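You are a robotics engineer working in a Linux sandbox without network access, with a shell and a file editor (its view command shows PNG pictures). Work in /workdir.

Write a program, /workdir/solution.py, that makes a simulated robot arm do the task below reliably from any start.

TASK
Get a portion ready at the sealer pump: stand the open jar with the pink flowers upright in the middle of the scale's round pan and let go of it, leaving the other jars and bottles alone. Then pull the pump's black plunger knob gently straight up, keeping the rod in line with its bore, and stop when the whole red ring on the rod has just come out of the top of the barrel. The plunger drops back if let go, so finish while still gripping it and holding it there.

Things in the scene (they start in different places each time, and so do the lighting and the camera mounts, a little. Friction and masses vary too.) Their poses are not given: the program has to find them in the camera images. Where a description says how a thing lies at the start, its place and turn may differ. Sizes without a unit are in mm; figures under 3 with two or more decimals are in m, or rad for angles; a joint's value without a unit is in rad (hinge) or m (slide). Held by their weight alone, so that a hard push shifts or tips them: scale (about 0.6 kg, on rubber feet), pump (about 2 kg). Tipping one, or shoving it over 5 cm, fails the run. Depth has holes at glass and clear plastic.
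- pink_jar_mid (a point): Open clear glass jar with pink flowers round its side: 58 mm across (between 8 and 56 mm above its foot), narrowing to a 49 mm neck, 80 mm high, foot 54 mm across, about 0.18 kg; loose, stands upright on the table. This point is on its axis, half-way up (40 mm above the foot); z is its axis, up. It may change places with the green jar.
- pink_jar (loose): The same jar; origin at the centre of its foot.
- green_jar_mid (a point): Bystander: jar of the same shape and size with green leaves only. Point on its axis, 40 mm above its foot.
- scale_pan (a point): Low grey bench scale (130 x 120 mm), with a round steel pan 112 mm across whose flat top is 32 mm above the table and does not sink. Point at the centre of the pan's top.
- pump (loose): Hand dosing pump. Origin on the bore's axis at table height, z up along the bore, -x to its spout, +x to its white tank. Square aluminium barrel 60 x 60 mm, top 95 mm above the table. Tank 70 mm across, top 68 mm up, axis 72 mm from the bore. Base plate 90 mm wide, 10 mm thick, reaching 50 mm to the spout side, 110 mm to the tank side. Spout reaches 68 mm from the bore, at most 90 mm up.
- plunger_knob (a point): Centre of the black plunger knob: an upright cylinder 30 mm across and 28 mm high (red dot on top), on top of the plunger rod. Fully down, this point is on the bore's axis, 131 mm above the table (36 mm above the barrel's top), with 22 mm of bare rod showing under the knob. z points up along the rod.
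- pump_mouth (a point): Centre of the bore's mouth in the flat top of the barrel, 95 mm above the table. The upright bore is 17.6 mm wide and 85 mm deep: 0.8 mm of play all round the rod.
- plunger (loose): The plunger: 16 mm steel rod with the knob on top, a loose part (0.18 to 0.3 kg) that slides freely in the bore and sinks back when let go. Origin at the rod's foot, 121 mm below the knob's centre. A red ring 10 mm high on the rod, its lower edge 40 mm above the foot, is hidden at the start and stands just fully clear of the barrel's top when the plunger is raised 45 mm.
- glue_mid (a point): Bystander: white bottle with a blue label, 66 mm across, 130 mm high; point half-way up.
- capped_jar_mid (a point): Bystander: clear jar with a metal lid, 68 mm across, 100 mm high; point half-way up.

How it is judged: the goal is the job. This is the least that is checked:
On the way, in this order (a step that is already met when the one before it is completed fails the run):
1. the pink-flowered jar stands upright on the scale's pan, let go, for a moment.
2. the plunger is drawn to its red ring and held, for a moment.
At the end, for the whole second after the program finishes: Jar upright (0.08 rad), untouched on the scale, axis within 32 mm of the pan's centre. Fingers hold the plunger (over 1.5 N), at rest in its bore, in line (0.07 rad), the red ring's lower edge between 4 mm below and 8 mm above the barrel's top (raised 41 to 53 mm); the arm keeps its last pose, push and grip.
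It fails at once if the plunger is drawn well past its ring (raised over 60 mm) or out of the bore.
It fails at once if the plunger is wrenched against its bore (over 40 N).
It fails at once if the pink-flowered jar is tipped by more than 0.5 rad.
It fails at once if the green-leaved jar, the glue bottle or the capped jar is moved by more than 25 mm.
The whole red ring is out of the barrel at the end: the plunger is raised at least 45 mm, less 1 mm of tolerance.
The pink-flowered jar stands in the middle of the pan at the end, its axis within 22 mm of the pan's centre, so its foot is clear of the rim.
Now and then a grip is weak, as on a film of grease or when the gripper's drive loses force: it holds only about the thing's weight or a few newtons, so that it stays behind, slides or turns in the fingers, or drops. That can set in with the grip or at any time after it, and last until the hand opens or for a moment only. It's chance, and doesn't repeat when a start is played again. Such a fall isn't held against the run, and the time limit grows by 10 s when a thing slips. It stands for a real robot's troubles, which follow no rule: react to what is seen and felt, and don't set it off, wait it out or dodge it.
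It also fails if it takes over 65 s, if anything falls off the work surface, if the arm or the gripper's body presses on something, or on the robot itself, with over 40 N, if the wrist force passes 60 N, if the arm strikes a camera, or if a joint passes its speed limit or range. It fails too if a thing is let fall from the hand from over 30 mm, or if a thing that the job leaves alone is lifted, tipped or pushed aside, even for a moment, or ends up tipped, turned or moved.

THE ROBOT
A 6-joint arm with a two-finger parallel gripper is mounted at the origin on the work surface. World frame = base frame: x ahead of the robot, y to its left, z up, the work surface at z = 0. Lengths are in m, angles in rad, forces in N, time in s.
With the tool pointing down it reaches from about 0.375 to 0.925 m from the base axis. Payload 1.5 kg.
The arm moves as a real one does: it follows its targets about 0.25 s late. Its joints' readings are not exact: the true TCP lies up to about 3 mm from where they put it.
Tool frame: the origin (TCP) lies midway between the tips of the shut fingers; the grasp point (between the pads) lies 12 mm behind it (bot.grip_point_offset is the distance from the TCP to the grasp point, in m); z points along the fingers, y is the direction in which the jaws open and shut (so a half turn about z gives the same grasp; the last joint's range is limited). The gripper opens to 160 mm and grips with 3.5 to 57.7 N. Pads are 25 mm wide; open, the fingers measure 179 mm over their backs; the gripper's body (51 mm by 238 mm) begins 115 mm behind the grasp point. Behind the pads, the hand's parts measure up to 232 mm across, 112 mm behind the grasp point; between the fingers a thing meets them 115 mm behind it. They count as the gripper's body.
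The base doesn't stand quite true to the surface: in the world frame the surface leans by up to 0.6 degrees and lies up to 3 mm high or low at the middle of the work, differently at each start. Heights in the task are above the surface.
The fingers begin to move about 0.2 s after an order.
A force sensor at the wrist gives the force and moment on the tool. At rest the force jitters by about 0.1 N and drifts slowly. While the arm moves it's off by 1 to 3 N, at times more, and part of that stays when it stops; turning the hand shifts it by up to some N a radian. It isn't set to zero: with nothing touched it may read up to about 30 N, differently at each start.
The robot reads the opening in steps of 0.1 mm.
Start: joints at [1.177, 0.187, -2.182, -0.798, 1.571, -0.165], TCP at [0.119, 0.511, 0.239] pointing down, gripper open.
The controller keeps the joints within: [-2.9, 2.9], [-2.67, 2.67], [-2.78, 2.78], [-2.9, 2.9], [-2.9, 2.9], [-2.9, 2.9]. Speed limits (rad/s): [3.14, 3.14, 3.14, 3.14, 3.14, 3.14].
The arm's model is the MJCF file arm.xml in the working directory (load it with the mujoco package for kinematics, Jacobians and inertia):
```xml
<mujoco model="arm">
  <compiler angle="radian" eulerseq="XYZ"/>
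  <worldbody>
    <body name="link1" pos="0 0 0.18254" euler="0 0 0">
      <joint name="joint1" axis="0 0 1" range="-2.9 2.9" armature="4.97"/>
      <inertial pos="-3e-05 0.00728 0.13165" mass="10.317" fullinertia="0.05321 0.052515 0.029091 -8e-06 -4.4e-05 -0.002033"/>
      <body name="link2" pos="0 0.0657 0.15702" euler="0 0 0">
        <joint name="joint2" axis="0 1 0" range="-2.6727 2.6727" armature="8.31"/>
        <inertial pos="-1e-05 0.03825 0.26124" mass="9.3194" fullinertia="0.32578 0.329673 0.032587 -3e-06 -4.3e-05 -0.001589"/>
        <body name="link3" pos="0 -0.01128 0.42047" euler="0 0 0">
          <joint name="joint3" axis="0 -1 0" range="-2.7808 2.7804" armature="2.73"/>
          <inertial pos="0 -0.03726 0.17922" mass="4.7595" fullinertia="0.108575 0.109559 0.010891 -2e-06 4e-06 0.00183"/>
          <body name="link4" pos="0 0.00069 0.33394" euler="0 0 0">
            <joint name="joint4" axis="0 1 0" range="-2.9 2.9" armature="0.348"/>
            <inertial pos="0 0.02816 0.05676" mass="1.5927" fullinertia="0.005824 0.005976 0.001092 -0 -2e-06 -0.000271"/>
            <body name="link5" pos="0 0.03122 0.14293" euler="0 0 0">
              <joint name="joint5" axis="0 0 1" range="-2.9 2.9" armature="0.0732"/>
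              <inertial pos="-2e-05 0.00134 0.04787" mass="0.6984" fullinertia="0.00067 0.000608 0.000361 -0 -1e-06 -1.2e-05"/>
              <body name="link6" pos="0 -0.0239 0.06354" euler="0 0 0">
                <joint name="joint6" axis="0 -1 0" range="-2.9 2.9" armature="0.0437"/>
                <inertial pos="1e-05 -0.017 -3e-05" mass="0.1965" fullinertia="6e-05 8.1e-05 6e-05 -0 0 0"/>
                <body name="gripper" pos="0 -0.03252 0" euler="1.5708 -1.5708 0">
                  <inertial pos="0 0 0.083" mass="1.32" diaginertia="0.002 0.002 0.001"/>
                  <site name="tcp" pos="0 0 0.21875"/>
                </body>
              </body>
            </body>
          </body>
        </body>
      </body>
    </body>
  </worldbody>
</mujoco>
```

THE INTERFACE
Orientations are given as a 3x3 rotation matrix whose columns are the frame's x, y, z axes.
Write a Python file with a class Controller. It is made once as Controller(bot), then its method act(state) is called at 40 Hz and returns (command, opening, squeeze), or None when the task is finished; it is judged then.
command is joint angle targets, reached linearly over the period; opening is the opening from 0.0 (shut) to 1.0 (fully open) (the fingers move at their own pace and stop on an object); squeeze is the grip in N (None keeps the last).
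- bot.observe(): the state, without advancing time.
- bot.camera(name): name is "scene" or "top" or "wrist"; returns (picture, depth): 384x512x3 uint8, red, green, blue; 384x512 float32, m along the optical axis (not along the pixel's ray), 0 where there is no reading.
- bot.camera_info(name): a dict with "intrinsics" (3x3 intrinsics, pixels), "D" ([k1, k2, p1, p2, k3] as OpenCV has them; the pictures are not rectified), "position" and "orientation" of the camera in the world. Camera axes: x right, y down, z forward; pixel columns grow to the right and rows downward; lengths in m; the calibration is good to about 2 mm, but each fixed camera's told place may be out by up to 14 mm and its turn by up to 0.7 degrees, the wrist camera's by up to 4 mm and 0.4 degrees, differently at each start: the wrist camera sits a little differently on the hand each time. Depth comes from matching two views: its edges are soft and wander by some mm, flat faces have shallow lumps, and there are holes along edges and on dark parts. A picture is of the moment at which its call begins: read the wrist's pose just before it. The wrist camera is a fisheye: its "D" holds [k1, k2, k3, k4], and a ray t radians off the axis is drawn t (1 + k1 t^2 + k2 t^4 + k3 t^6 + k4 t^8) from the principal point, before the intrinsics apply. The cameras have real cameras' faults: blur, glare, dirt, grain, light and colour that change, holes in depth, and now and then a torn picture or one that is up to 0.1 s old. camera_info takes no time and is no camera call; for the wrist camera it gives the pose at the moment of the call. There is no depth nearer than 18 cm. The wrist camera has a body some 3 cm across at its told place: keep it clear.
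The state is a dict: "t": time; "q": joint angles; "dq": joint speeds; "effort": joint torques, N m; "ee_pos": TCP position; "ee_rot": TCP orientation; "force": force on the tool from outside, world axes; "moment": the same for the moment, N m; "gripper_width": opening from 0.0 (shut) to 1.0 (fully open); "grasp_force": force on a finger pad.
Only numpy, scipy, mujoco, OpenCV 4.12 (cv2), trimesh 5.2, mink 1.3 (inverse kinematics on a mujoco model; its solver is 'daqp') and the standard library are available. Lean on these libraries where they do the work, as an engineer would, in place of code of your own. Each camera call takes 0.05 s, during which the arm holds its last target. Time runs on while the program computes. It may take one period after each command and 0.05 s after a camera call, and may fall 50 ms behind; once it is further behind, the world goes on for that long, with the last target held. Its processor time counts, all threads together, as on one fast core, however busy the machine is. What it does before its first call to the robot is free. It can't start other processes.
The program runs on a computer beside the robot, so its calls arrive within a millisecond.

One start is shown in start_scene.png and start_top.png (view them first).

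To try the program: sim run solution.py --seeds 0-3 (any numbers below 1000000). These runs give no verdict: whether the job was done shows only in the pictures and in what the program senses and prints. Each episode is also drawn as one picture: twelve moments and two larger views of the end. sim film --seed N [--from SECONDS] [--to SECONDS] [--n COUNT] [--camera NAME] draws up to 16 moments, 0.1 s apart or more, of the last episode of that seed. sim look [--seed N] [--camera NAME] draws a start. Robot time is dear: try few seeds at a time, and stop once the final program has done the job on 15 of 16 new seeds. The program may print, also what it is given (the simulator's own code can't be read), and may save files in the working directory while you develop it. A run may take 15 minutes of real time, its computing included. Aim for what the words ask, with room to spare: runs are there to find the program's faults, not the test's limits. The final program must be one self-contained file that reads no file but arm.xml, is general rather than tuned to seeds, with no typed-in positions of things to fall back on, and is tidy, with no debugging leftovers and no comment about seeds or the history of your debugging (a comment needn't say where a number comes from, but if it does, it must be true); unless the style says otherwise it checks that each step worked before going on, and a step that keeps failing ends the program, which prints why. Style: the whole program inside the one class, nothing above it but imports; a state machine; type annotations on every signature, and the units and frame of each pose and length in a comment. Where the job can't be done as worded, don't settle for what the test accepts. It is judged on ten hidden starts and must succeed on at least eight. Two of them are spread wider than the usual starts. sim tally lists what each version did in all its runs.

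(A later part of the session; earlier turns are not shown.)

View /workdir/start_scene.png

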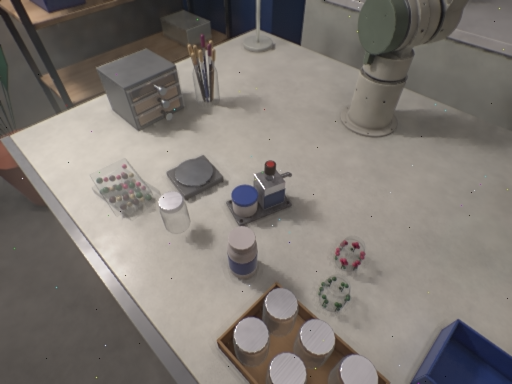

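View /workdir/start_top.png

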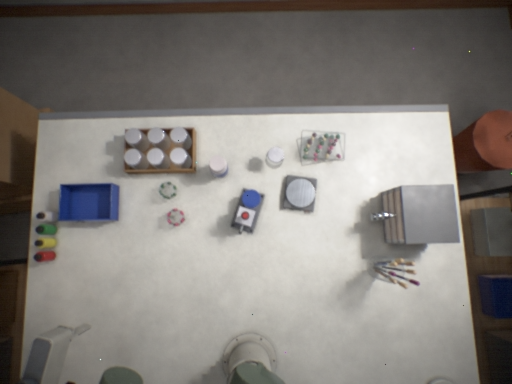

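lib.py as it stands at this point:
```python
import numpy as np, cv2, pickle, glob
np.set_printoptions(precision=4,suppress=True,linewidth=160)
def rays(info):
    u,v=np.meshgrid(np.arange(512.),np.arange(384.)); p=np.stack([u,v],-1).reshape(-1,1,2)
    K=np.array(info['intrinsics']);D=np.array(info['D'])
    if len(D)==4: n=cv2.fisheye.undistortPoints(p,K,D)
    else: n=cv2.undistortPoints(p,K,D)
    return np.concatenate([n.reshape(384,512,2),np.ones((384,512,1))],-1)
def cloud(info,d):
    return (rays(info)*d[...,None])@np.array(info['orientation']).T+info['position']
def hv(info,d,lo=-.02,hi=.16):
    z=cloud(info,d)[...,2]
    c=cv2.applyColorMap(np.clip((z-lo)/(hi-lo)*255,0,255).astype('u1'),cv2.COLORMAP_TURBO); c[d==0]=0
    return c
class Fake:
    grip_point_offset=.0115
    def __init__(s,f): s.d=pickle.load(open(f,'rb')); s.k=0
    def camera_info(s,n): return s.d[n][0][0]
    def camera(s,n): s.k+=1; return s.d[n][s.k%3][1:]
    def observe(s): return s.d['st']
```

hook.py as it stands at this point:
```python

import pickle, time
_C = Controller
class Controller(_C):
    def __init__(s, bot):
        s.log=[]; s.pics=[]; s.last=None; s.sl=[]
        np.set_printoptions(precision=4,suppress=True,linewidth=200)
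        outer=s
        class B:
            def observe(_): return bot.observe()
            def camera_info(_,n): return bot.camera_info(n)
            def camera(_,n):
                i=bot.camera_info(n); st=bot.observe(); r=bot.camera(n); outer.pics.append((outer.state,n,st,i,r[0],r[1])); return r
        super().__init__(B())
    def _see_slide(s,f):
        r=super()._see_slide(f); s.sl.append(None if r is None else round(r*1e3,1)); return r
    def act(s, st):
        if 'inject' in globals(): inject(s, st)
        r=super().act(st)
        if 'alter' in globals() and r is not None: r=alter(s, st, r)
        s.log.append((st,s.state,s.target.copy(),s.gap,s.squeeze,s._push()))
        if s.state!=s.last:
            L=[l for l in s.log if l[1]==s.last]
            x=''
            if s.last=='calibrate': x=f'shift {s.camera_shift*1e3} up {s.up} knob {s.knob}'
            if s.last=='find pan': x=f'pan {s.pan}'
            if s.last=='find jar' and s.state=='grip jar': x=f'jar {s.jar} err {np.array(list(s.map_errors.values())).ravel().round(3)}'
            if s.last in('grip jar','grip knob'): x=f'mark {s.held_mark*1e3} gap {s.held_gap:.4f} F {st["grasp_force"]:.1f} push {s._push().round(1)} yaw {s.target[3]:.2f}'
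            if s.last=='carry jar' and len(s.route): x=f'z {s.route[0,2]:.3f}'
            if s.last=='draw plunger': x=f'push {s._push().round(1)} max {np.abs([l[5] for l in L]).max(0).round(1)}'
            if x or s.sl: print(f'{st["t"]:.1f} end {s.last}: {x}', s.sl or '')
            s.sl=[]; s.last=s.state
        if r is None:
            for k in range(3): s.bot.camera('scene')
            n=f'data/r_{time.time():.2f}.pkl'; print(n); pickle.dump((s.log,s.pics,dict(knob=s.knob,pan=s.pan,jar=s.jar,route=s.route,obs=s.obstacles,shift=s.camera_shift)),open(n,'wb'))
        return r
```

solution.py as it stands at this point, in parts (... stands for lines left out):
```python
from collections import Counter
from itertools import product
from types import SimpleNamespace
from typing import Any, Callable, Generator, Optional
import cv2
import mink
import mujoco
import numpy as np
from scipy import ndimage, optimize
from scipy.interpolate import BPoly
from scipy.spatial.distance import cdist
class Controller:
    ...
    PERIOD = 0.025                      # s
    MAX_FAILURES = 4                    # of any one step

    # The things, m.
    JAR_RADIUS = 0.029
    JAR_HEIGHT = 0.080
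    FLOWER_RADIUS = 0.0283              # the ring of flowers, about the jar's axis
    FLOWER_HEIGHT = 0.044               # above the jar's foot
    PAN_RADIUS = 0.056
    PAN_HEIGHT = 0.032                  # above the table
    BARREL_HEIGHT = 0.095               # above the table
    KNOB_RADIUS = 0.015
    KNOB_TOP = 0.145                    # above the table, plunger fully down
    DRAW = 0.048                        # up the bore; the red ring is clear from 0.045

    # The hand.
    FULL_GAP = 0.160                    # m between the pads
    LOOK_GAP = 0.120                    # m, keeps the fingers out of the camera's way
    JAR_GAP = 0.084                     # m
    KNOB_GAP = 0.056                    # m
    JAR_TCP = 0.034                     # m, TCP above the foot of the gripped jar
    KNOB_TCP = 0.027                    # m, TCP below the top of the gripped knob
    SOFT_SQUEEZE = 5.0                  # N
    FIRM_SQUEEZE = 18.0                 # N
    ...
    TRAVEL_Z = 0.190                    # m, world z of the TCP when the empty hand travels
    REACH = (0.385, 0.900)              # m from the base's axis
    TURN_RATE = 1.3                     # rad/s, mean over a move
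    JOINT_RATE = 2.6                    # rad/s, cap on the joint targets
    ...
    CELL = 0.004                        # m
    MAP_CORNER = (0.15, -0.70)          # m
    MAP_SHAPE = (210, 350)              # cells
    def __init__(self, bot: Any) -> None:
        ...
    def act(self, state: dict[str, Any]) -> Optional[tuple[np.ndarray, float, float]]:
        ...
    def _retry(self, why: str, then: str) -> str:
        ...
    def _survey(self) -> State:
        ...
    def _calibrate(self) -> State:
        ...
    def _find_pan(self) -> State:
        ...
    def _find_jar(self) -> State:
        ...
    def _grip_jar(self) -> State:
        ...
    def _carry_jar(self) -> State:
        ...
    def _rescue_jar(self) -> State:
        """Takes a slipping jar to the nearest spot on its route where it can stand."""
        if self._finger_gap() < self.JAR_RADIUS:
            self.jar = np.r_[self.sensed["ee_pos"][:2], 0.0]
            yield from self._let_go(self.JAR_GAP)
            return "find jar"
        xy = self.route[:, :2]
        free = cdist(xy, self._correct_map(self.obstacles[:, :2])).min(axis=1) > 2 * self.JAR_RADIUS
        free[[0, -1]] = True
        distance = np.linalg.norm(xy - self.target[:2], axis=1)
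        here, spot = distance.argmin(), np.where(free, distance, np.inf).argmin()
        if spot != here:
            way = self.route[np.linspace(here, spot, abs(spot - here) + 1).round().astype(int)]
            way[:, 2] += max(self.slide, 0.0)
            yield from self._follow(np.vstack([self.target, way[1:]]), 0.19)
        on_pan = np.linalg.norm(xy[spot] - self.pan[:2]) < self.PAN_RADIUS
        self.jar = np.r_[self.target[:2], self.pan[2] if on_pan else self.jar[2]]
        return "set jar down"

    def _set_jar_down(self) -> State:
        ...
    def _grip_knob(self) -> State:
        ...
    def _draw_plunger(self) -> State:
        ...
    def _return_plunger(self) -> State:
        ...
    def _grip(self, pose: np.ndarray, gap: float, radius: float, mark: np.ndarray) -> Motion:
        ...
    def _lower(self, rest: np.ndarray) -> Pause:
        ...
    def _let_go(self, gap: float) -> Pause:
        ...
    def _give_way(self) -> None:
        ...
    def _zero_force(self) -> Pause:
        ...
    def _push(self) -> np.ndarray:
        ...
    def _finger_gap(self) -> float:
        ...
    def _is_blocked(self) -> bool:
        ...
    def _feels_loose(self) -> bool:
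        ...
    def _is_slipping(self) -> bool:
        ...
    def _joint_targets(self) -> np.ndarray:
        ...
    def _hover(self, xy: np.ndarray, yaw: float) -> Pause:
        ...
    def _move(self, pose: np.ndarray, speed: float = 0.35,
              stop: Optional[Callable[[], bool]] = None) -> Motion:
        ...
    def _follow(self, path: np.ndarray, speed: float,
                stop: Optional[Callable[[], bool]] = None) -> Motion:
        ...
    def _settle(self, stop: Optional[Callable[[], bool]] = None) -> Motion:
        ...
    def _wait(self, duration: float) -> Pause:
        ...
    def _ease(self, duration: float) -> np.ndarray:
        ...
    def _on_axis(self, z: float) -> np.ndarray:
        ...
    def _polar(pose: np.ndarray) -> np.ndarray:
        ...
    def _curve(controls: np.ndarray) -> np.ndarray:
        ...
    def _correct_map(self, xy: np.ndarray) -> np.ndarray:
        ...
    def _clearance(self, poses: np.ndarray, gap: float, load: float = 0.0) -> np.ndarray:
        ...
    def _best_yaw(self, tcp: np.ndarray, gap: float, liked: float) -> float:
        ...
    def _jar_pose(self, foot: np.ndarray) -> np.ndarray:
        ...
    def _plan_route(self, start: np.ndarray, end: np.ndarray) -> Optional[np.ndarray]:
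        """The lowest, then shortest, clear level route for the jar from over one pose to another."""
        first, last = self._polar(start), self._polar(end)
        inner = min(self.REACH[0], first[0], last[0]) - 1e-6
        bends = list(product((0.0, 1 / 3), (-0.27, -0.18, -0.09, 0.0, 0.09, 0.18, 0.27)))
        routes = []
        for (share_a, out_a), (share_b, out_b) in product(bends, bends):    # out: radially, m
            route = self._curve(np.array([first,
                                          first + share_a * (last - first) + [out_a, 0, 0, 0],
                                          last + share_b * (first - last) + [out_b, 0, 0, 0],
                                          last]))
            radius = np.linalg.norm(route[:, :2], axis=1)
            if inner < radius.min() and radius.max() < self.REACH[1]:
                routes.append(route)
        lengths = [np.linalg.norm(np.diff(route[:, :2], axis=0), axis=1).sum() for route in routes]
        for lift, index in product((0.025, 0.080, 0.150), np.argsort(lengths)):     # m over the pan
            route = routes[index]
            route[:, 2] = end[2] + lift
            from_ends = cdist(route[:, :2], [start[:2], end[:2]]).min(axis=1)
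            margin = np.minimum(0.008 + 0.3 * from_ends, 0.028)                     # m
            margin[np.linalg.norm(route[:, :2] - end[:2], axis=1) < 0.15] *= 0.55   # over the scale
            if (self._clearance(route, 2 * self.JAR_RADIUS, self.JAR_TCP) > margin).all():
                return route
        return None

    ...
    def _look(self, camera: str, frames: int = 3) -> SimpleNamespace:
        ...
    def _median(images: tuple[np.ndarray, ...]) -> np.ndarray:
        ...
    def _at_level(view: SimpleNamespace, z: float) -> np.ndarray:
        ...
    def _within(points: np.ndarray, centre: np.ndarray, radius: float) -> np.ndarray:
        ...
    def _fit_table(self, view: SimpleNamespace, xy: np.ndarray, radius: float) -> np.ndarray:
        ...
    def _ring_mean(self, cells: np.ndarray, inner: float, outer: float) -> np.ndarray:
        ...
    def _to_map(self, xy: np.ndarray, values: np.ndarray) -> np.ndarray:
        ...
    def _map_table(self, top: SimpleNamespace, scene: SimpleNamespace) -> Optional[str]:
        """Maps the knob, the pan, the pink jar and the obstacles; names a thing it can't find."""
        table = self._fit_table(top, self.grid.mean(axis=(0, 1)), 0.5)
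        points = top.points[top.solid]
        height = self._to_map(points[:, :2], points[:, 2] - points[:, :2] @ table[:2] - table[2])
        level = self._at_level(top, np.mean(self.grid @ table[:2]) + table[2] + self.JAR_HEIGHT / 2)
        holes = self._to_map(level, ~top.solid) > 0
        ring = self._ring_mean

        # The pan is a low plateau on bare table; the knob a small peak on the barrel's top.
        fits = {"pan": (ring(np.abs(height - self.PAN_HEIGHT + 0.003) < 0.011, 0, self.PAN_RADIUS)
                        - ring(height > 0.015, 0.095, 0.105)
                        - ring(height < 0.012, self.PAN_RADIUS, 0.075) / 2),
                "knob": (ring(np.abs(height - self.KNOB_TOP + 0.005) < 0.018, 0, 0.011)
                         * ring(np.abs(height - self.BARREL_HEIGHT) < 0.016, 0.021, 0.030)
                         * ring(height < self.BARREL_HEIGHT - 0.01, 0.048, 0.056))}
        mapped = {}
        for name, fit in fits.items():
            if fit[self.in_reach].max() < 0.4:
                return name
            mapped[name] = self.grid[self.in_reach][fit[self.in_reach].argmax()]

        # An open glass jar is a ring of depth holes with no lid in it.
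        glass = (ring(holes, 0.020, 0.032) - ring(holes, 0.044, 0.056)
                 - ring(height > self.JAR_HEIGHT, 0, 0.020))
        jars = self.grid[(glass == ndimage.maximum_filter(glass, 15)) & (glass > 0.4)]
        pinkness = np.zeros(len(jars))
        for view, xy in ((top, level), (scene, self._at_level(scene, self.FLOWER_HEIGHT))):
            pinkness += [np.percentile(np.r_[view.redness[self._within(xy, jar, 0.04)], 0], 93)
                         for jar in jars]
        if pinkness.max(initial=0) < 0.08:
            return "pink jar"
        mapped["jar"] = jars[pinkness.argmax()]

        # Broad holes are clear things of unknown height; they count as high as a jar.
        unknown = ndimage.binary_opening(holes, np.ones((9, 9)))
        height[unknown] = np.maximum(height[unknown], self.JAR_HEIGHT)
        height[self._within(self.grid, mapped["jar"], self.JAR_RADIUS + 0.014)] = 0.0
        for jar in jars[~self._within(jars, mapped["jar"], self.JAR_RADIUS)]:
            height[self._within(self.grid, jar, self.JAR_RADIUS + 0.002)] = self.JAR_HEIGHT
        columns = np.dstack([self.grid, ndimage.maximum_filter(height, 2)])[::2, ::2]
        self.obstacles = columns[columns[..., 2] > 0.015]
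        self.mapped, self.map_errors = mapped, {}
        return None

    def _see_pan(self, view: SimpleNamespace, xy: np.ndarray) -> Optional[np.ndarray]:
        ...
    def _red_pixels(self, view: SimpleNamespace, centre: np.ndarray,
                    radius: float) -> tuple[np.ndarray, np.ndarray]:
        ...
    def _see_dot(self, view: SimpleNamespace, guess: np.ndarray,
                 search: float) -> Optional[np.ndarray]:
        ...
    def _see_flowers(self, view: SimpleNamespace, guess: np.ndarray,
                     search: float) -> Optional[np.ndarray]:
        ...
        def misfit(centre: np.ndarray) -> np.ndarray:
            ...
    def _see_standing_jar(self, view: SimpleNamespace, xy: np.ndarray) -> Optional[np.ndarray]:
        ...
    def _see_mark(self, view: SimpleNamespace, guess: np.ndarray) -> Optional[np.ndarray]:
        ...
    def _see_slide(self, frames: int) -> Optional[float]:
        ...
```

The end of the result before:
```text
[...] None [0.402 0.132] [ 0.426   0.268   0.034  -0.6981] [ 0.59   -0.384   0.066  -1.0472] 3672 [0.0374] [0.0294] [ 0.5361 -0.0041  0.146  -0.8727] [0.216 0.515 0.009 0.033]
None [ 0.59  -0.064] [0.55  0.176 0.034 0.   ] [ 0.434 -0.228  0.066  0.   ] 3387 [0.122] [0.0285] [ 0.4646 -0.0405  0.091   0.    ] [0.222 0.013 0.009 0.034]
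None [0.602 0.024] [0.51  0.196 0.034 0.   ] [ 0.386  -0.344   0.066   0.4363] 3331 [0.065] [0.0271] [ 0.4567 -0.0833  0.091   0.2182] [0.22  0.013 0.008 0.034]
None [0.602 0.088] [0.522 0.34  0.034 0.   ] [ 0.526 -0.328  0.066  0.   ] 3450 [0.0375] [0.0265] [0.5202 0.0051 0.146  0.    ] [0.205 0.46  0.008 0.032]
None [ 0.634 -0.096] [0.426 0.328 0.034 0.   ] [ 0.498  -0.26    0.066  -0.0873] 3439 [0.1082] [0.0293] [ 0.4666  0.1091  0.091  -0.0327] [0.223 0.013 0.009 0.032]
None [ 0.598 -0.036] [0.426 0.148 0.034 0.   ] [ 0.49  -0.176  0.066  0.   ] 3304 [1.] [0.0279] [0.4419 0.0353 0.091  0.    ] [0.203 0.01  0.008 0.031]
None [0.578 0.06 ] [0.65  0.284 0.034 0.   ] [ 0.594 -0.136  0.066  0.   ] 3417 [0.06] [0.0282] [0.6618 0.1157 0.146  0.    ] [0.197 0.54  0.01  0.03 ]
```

```bash
cd /workdir; python - <<'E'
s=open('solution.py').read()
def rep(a,b):
    global s
    assert s.count(a)==1,a
    s=s.replace(a,b)
rep("""        inner = min(self.REACH[0], first[0], last[0]) - 1e-6
        bends = list(product((0.0, 1 / 3), (-0.27, -0.18, -0.09, 0.0, 0.09, 0.18, 0.27)))
""","""        inner, outer = min(self.REACH[0], first[0], last[0]), max(self.REACH[1], first[0], last[0])
        bends = list(product((0.0, 1 / 3), (-0.35, -0.24, -0.15, -0.07, 0.0, 0.09, 0.20)))
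""")
rep("""            radius = np.linalg.norm(route[:, :2], axis=1)
            if inner < radius.min() and radius.max() < self.REACH[1]:
                routes.append(route)
""","""            radius = np.linalg.norm(route[:, :2], axis=1, keepdims=True)
            route[:, :2] *= radius.clip(inner, outer) / radius
            routes.append(route)
""")
rep("""            margin = np.minimum(0.008 + 0.3 * from_ends, 0.028)                     # m
            margin[np.linalg.norm(route[:, :2] - end[:2], axis=1) < 0.15] *= 0.55   # over the scale
""","""            margin = np.minimum(0.010 + 0.2 * from_ends, 0.024)                     # m
""")
rep("""        height[self._within(self.grid, mapped["jar"], self.JAR_RADIUS + 0.014)] = 0.0
        for jar""","""        # The pink jar is no obstacle, nor is the scale, which hand and jar always stay above.
        height[self._within(self.grid, mapped["jar"], self.JAR_RADIUS + 0.014)] = 0.0
        height[self._within(self.grid, mapped["pan"], self.SCALE_RADIUS)
               & (height < self.PAN_HEIGHT + 0.012)] = 0.0
        for jar""")
rep("""    PAN_RADIUS = 0.056
""","""    SCALE_RADIUS = 0.095                # just beyond its corners
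    PAN_RADIUS = 0.056
""")
rep("""        free[[0, -1]] = True
""","""        free &= ~self._within(xy, self.pan, self.SCALE_RADIUS + self.JAR_RADIUS)
        free[[0, -1]] = True
""")
rep("on_pan = np.linalg.norm(xy[spot] - self.pan[:2]) < self.PAN_RADIUS","on_pan = self._within(xy[spot], self.pan, self.PAN_RADIUS)")
open('solution.py','w').write(s)
E
cat > plan.py <<'E'
from lib import *; from solution import *; import time
T=[]
for f in sorted(glob.glob('data/p_*')):
    c=Controller(Fake(f)); m=c._map_table(c._look('top'),c._look('scene'))
    c.map_errors={'knob':np.zeros(2)}; c.target[3]=0
    a=c._jar_pose(np.r_[c.mapped['jar'],0]); c.target=a; b=c._jar_pose(np.r_[c.mapped['pan'],.032]); t2=time.process_time(); r=c._plan_route(a,b); t3=time.process_time()
    print(r[0,2],a[3],b[3],round(t3-t2,2))
    im=np.full((260,500,3),255,'u1'); P=lambda p:(int(250-p[1]*450),int(260-(p[0]-.3)*450))
    for o in c.obstacles: cv2.circle(im,P(o),2,cv2.applyColorMap(np.uint8([[min(255,o[2]*1300)]]),20)[0,0].tolist(),-1)
    for p in r[::2]:
        cv2.circle(im,P(p),13,(0,0,0) if p[2]<.1 else (0,0,255)); d=.042*np.array([-np.sin(p[3]),np.cos(p[3])]); cv2.line(im,P(p[:2]+d),P(p[:2]-d),(0,0,0))
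    im[0]=0;im[:,0]=0;T.append(im)
T.append(T[0]*0)
cv2.imwrite('pics/m.png',np.vstack([np.hstack(T[k:k+3]) for k in range(0,15,3)]))
E
python plan.py; cat solution.py hook.py > dev.py; sim run dev.py --seeds 0-1
```

View /workdir/pics/m.png

```text
0.091 0.7853981633974483 0.7853981633974483 0.19
0.091 0.0 0.0 0.09
0.091 0.0 0.0 0.12
0.091 0.0 0.2617993877991494 0.14
0.091 0.0 0.0 0.01
0.091 1.2217304763960306 1.2217304763960306 0.1
0.091 0.0 0.0 0.01
0.14600000000000002 -0.6981317007977318 -0.9599310885968813 0.34
0.091 0.0 0.0 0.01
0.091 0.0 0.5235987755982988 0.01
0.14600000000000002 0.0 0.0 0.28
0.091 0.0 0.0 0.01
0.091 0.0 0.0 0.01
0.091 0.0 0.0 0.3
seed 0: stopped at 32.37 s: the program stopped with an error, or used up its computing time (32.37 s, 0.17 s of it while the program computed)
  peaks (forces smoothed over 0.04 s; joint_speed as a share of its limit): {'wrist_N': 3.8, 'joint_speed': 0.81}
  printed:
    Traceback (most recent call last):
      File "/workdir/dev.py", line 794, in act
        n=f'data/r_{time.time():.2f}.pkl'; print(n); pickle.dump((s.log,s.pics,dict(knob=s.knob,pan=s.pan,jar=s.jar,route=s.route,obs=s.obstacles,shift=s.camera_shift)),open(n,'wb'))
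                                                     ~~~~~~~~~~~^^^^^^^^^^^^^^^^^^^^^^^^^^^^^^^^^^^^^^^^^^^^^^^^^^^^^^^^^^^^^^^^^^^^^^^^^^^^^^^^^^^^^^^^^^^^^^^^^^^^^^^^^^^^^^^^^^^^^^
    OSError: [Errno 27] File too large
    6.2 end calibrate: shift [ 2.7185 -1.0267 -0.0004] up [ 0.0028 -0.0074  1.    ] knob [0.6299 0.0513 0.1502] 
    8.1 end find pan: pan [ 0.5402 -0.2925  0.0354] 
    10.3 end find jar: jar [0.6312 0.2117 0.0062] err [-0.012 -0.005 -0.01  -0.004 -0.011 -0.004] 
    14.1 end grip jar: mark [ 0.1865 -0.3778 -9.9339] gap 0.0570 F 18.0 push [-0.6  0.1  0.9] yaw -0.44 
    19.5 end carry jar: z 0.094 [-0.0, -0.3, -0.2, 0.2, -0.1, -0.3, -0.6, -0.4, -0.4, -0.1, 0.1, 0.1, 0.3, 0.1, 0.5, 0.3, 0.6, 0.3]
    The jar stands 1.7 mm from the pan's centre.
    28.4 end grip knob: mark [ -0.0923   0.7903 -26.8878] gap 0.0297 F 18.0 push [0.1 0.1 0.9] yaw -0.44 
    Done: holding the plunger 47.8 mm up.
    32.0 end draw plunger: push [ 0.1 -0.  -2.6] max [2.4 0.8 3.4] [-0.0, -0.0, -0.4, -0.0, 0.2, -0.0, 0.1, -0.0, 0.1, 0.1, 0.0, 0.1]
    data/r_1799217286.07.pkl
seed 1: stopped at 63.13 s: the program stopped with an error, or used up its computing time (63.13 s, 0.16 s of it while the program computed)
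  peaks (forces smoothed over 0.04 s; joint_speed as a share of its limit): {'wrist_N': 5.81, 'joint_speed': 0.76}
  printed:
    Traceback (most recent call last):
      File "/workdir/dev.py", line 794, in act
        n=f'data/r_{time.time():.2f}.pkl'; print(n); pickle.dump((s.log,s.pics,dict(knob=s.knob,pan=s.pan,jar=s.jar,route=s.route,obs=s.obstacles,shift=s.camera_shift)),open(n,'wb'))
                                                     ~~~~~~~~~~~^^^^^^^^^^^^^^^^^^^^^^^^^^^^^^^^^^^^^^^^^^^^^^^^^^^^^^^^^^^^^^^^^^^^^^^^^^^^^^^^^^^^^^^^^^^^^^^^^^^^^^^^^^^^^^^^^^^^^^
    OSError: [Errno 27] File too large
    6.0 end calibrate: shift [ 2.4565  3.2795 -0.0002] up [ 0.01   -0.0016  0.9999] knob [0.534  0.0138 0.1457] 
    7.9 end find pan: pan [ 0.5579 -0.2347  0.033 ] 
    10.5 end find jar: jar [0.467  0.3851 0.0012] err [ 0.012 -0.018  0.008 -0.023  0.009 -0.027] 
    14.6 end grip jar: mark [ 1.1332  0.7671 -9.8636] gap 0.0581 F 18.0 push [-0.1 -0.2  1.3] yaw 0.00 
    20.7 end carry jar: z 0.092 [0.0, -0.3, -1.4, -1.5, -2.1, -1.0, -1.8, -1.7, -1.8, -0.7, -0.4, -0.6, 0.8, 0.7, 1.2, 1.3, 1.2, 0.7, 0.5, 0.5]
    The jar stands 2.5 mm from the pan's centre.
    29.6 end grip knob: mark [ -0.1073   1.6002 -26.9275] gap 0.0297 F 18.0 push [0.1 0.6 0.9] yaw 0.00 
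    'draw plunger' failed at 30.8 s: the knob slipped; next: 'return plunger'.
    30.8 end draw plunger: push [-0.6  0.7 -2.2] max [0.5 1.1 2.8] [-0.6, -1.3, 4.5, 8.1, 8.0]
    34.7 end return plunger:  [8.8]
    38.3 end grip knob: mark [  0.0916   1.6576 -26.9093] gap 0.0297 F 18.0 push [0.7 1.4 0.1] yaw 0.00 
    'draw plunger' failed at 42.0 s: the knob has crept in the fingers; next: 'return plunger'.
    42.0 end draw plunger: push [-0.  -0.  -2.3] max [3.1 2.4 3.3] [0.9, 0.3, -0.1, 1.3, 0.4, 0.6, 2.7, 2.7, 2.8, 2.7, 2.4, 2.8, 2.5, 3.0]
    50.0 end grip knob: mark [  0.1516   1.4324 -26.9272] gap 0.0297 F 18.0 push [0.2 0.5 0.6] yaw 0.00 
    'draw plunger' failed at 51.5 s: the knob slipped; next: 'return plunger'.
    51.5 end draw plunger: push [ 0.3  1.2 -2.5] max [3.1 2.4 3.4] [0.2, -0.3, 1.1, 0.1, 7.3, 7.5]
    55.5 end return plunger:  [7.2]
    59.1 end grip knob: mark [  0.1257  -0.398  -26.9227] gap 0.0297 F 18.0 push [0.2 1.4 0.4] yaw 0.00 
    Giving up, 'draw plunger' keeps failing: the knob has crept in the fingers.
    62.7 end draw plunger: push [ 0.  -0.3 -2.6] max [3.1 2.5 3.5] [0.7, 1.8, 0.3, -0.9, 2.1, 1.9, 2.1, 1.9, 0.3, 1.8, 2.4, 1.8, 2.9]
    data/r_1799217341.67.pkl
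seed 0 drawn, picture: /workdir/pics/film_18_0.png
seed 1 drawn, picture: /workdir/pics/film_18_1.png
2 run
```

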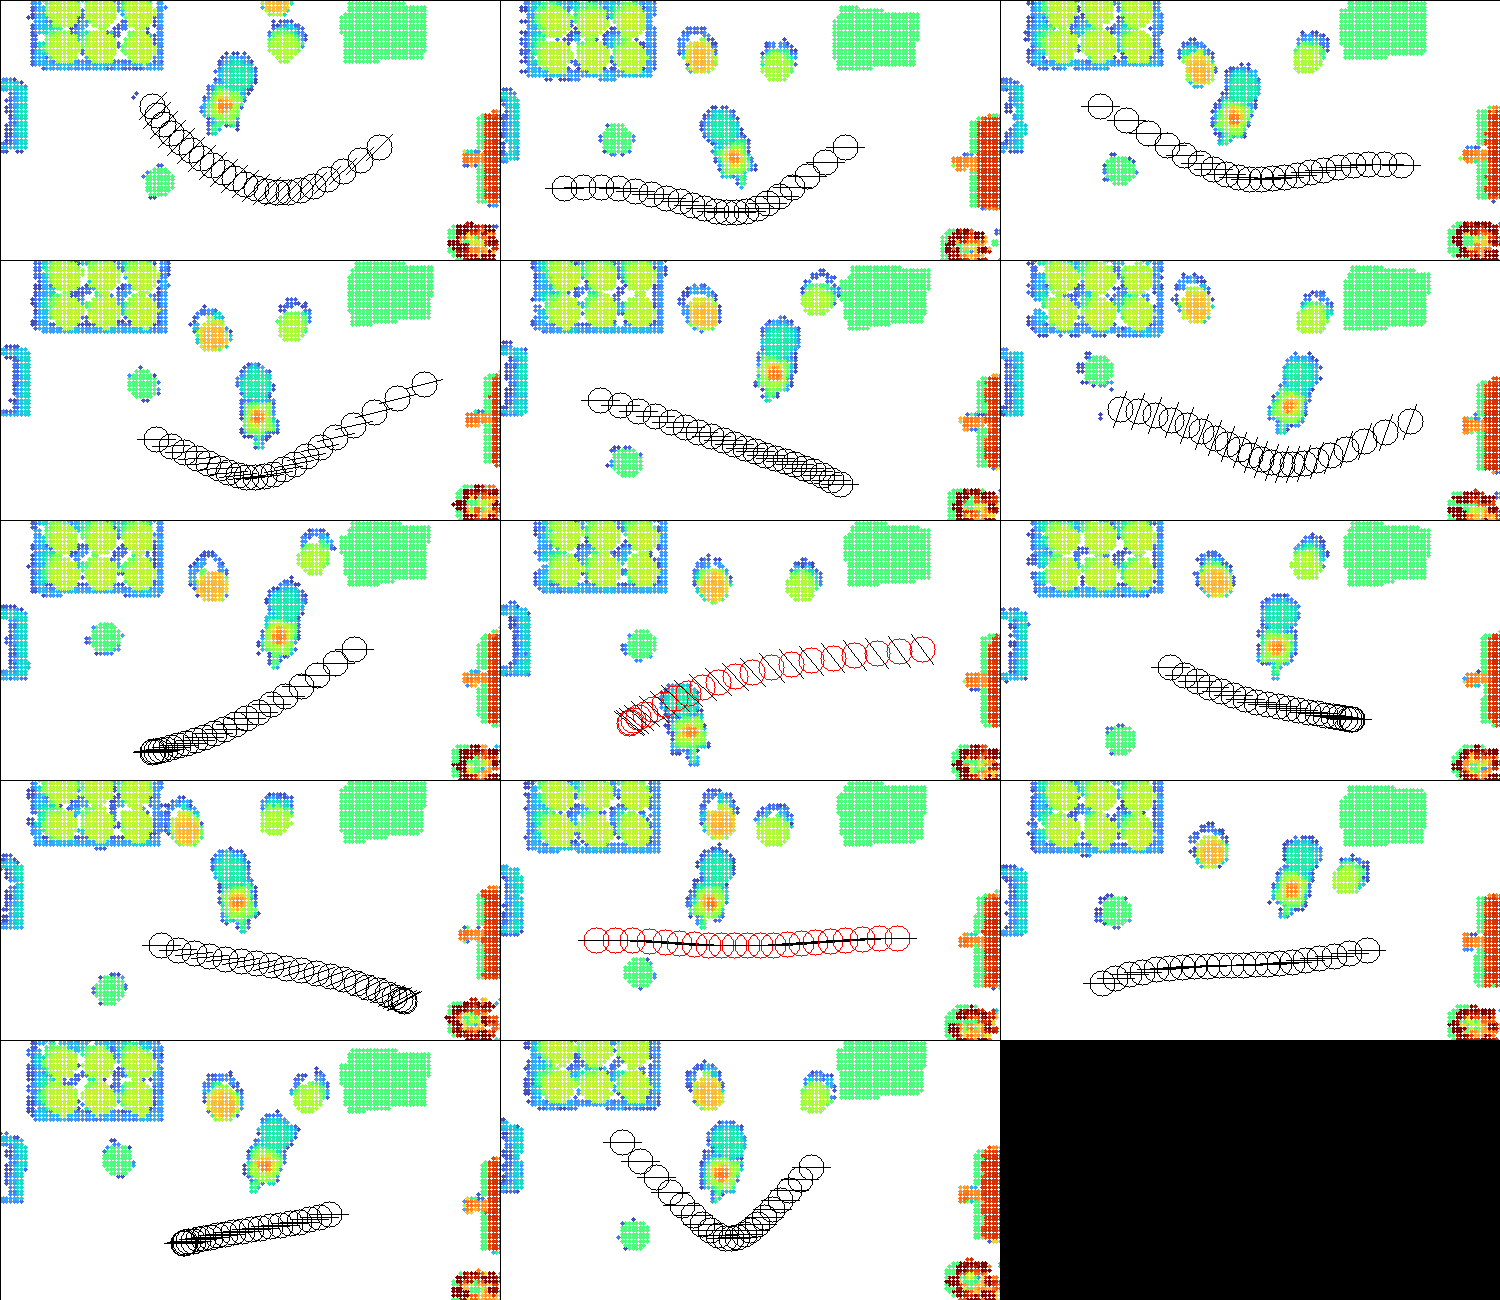

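```bash
cd /workdir; ls -la data/r_*; rm data/r_*; python - <<'E'
s=open('hook.py').read()
s=s.replace("outer.pics.append((outer.state,n,st,i,r[0],r[1])); return r","sl=np.s_[120:280,160:350] if n=='wrist' else np.s_[:,:]; outer.pics.append((outer.state,n,st,i,r[0][sl].copy(),(r[1][sl]*1e4).astype('u2'))); return r")
s=s.replace("pickle.dump((s.log,s.pics,","pickle.dump((s.log,s.pics[-180:],")
open('hook.py','w').write(s)
E
cat solution.py hook.py > dev.py; sim run dev.py --seeds 1
cat > show.py <<'E'
from lib import *; import sys
f=sorted(glob.glob('data/r_*'))[int(sys.argv[1])] if len(sys.argv[1])<4 else sys.argv[1]
log,pics,info=pickle.load(open(f,'rb')); T=[]
P=[p for p in pics if p[1]=='wrist' and any(k in p[0] for k in sys.argv[2].split(','))]
for p in P[::1+len(P)//41]:
    im=cv2.resize(p[4][60:130,78:142,::-1],None,fx=3,fy=3,interpolation=0); cv2.putText(im,f"{p[2]['t']:.1f} {p[0]}",(2,12),0,.45,(0,255,0)); T.append(im)
while len(T)%8: T.append(T[0]*0)
cv2.imwrite('pics/m.png',np.vstack([np.hstack(T[k:k+8]) for k in range(0,len(T),8)]))
E
python show.py -1 knob,plunger
```

View /workdir/pics/m.png

```text
-rw-r--r-- 1 agent agent 67108864 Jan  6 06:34 data/r_1799217286.07.pkl
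-rw-r--r-- 1 agent agent 67108864 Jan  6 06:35 data/r_1799217341.67.pkl
seed 1: ran (46.24 s, 0.14 s of it while the program computed)
  peaks (forces smoothed over 0.04 s; joint_speed as a share of its limit): {'wrist_N': 5.27, 'joint_speed': 0.76}
  printed:
    6.0 end calibrate: shift [ 2.133   3.1128 -0.0002] up [ 0.0101 -0.0015  0.9999] knob [0.534  0.0133 0.1457] 
    7.9 end find pan: pan [ 0.5573 -0.2345  0.033 ] 
    10.5 end find jar: jar [0.4666 0.3851 0.0011] err [ 0.012 -0.019  0.007 -0.022  0.009 -0.027] 
    14.6 end grip jar: mark [ 1.2154  0.2314 -9.8653] gap 0.0581 F 18.0 push [-0.2 -0.3  1.5] yaw 0.00 
    20.7 end carry jar: z 0.092 [0.0, -0.1, -0.5, -2.0, -2.2, -2.4, -2.0, -1.9, -2.1, -1.0, -1.1, -0.9, 0.6, -0.1, 0.3, 0.9, 0.5, 0.1, 0.4, -0.1]
    The jar stands 2.7 mm from the pan's centre.
    29.3 end grip knob: mark [ -0.542   -1.2641 -26.9205] gap 0.0297 F 18.0 push [-0.  -0.   0.6] yaw 0.00 
    'draw plunger' failed at 32.9 s: the knob has crept in the fingers; next: 'return plunger'.
    32.9 end draw plunger: push [-0.2 -0.2 -2.4] max [1.5 0.7 3.1] [2.1, 0.5, 1.4, 1.3, 2.1, 0.6, 3.0, 1.2, 2.2, 2.0, 3.3, 2.3, 3.2]
    40.9 end grip knob: mark [  0.3328   0.3186 -26.9086] gap 0.0297 F 18.0 push [0.1 2.3 1.1] yaw 0.00 
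    Done: holding the plunger 46.2 mm up.
    44.5 end draw plunger: push [-0.  -0.1 -2.5] max [2.2 3.  3.6] [-0.7, 0.9, -0.0, -0.4, 0.6, 0.9, 1.5, 2.3, 1.5, 2.0, 0.9, 1.6, 1.7]
    data/r_1799217603.81.pkl
seed 1 drawn, picture: /workdir/pics/film_19_1.png
1 run
```

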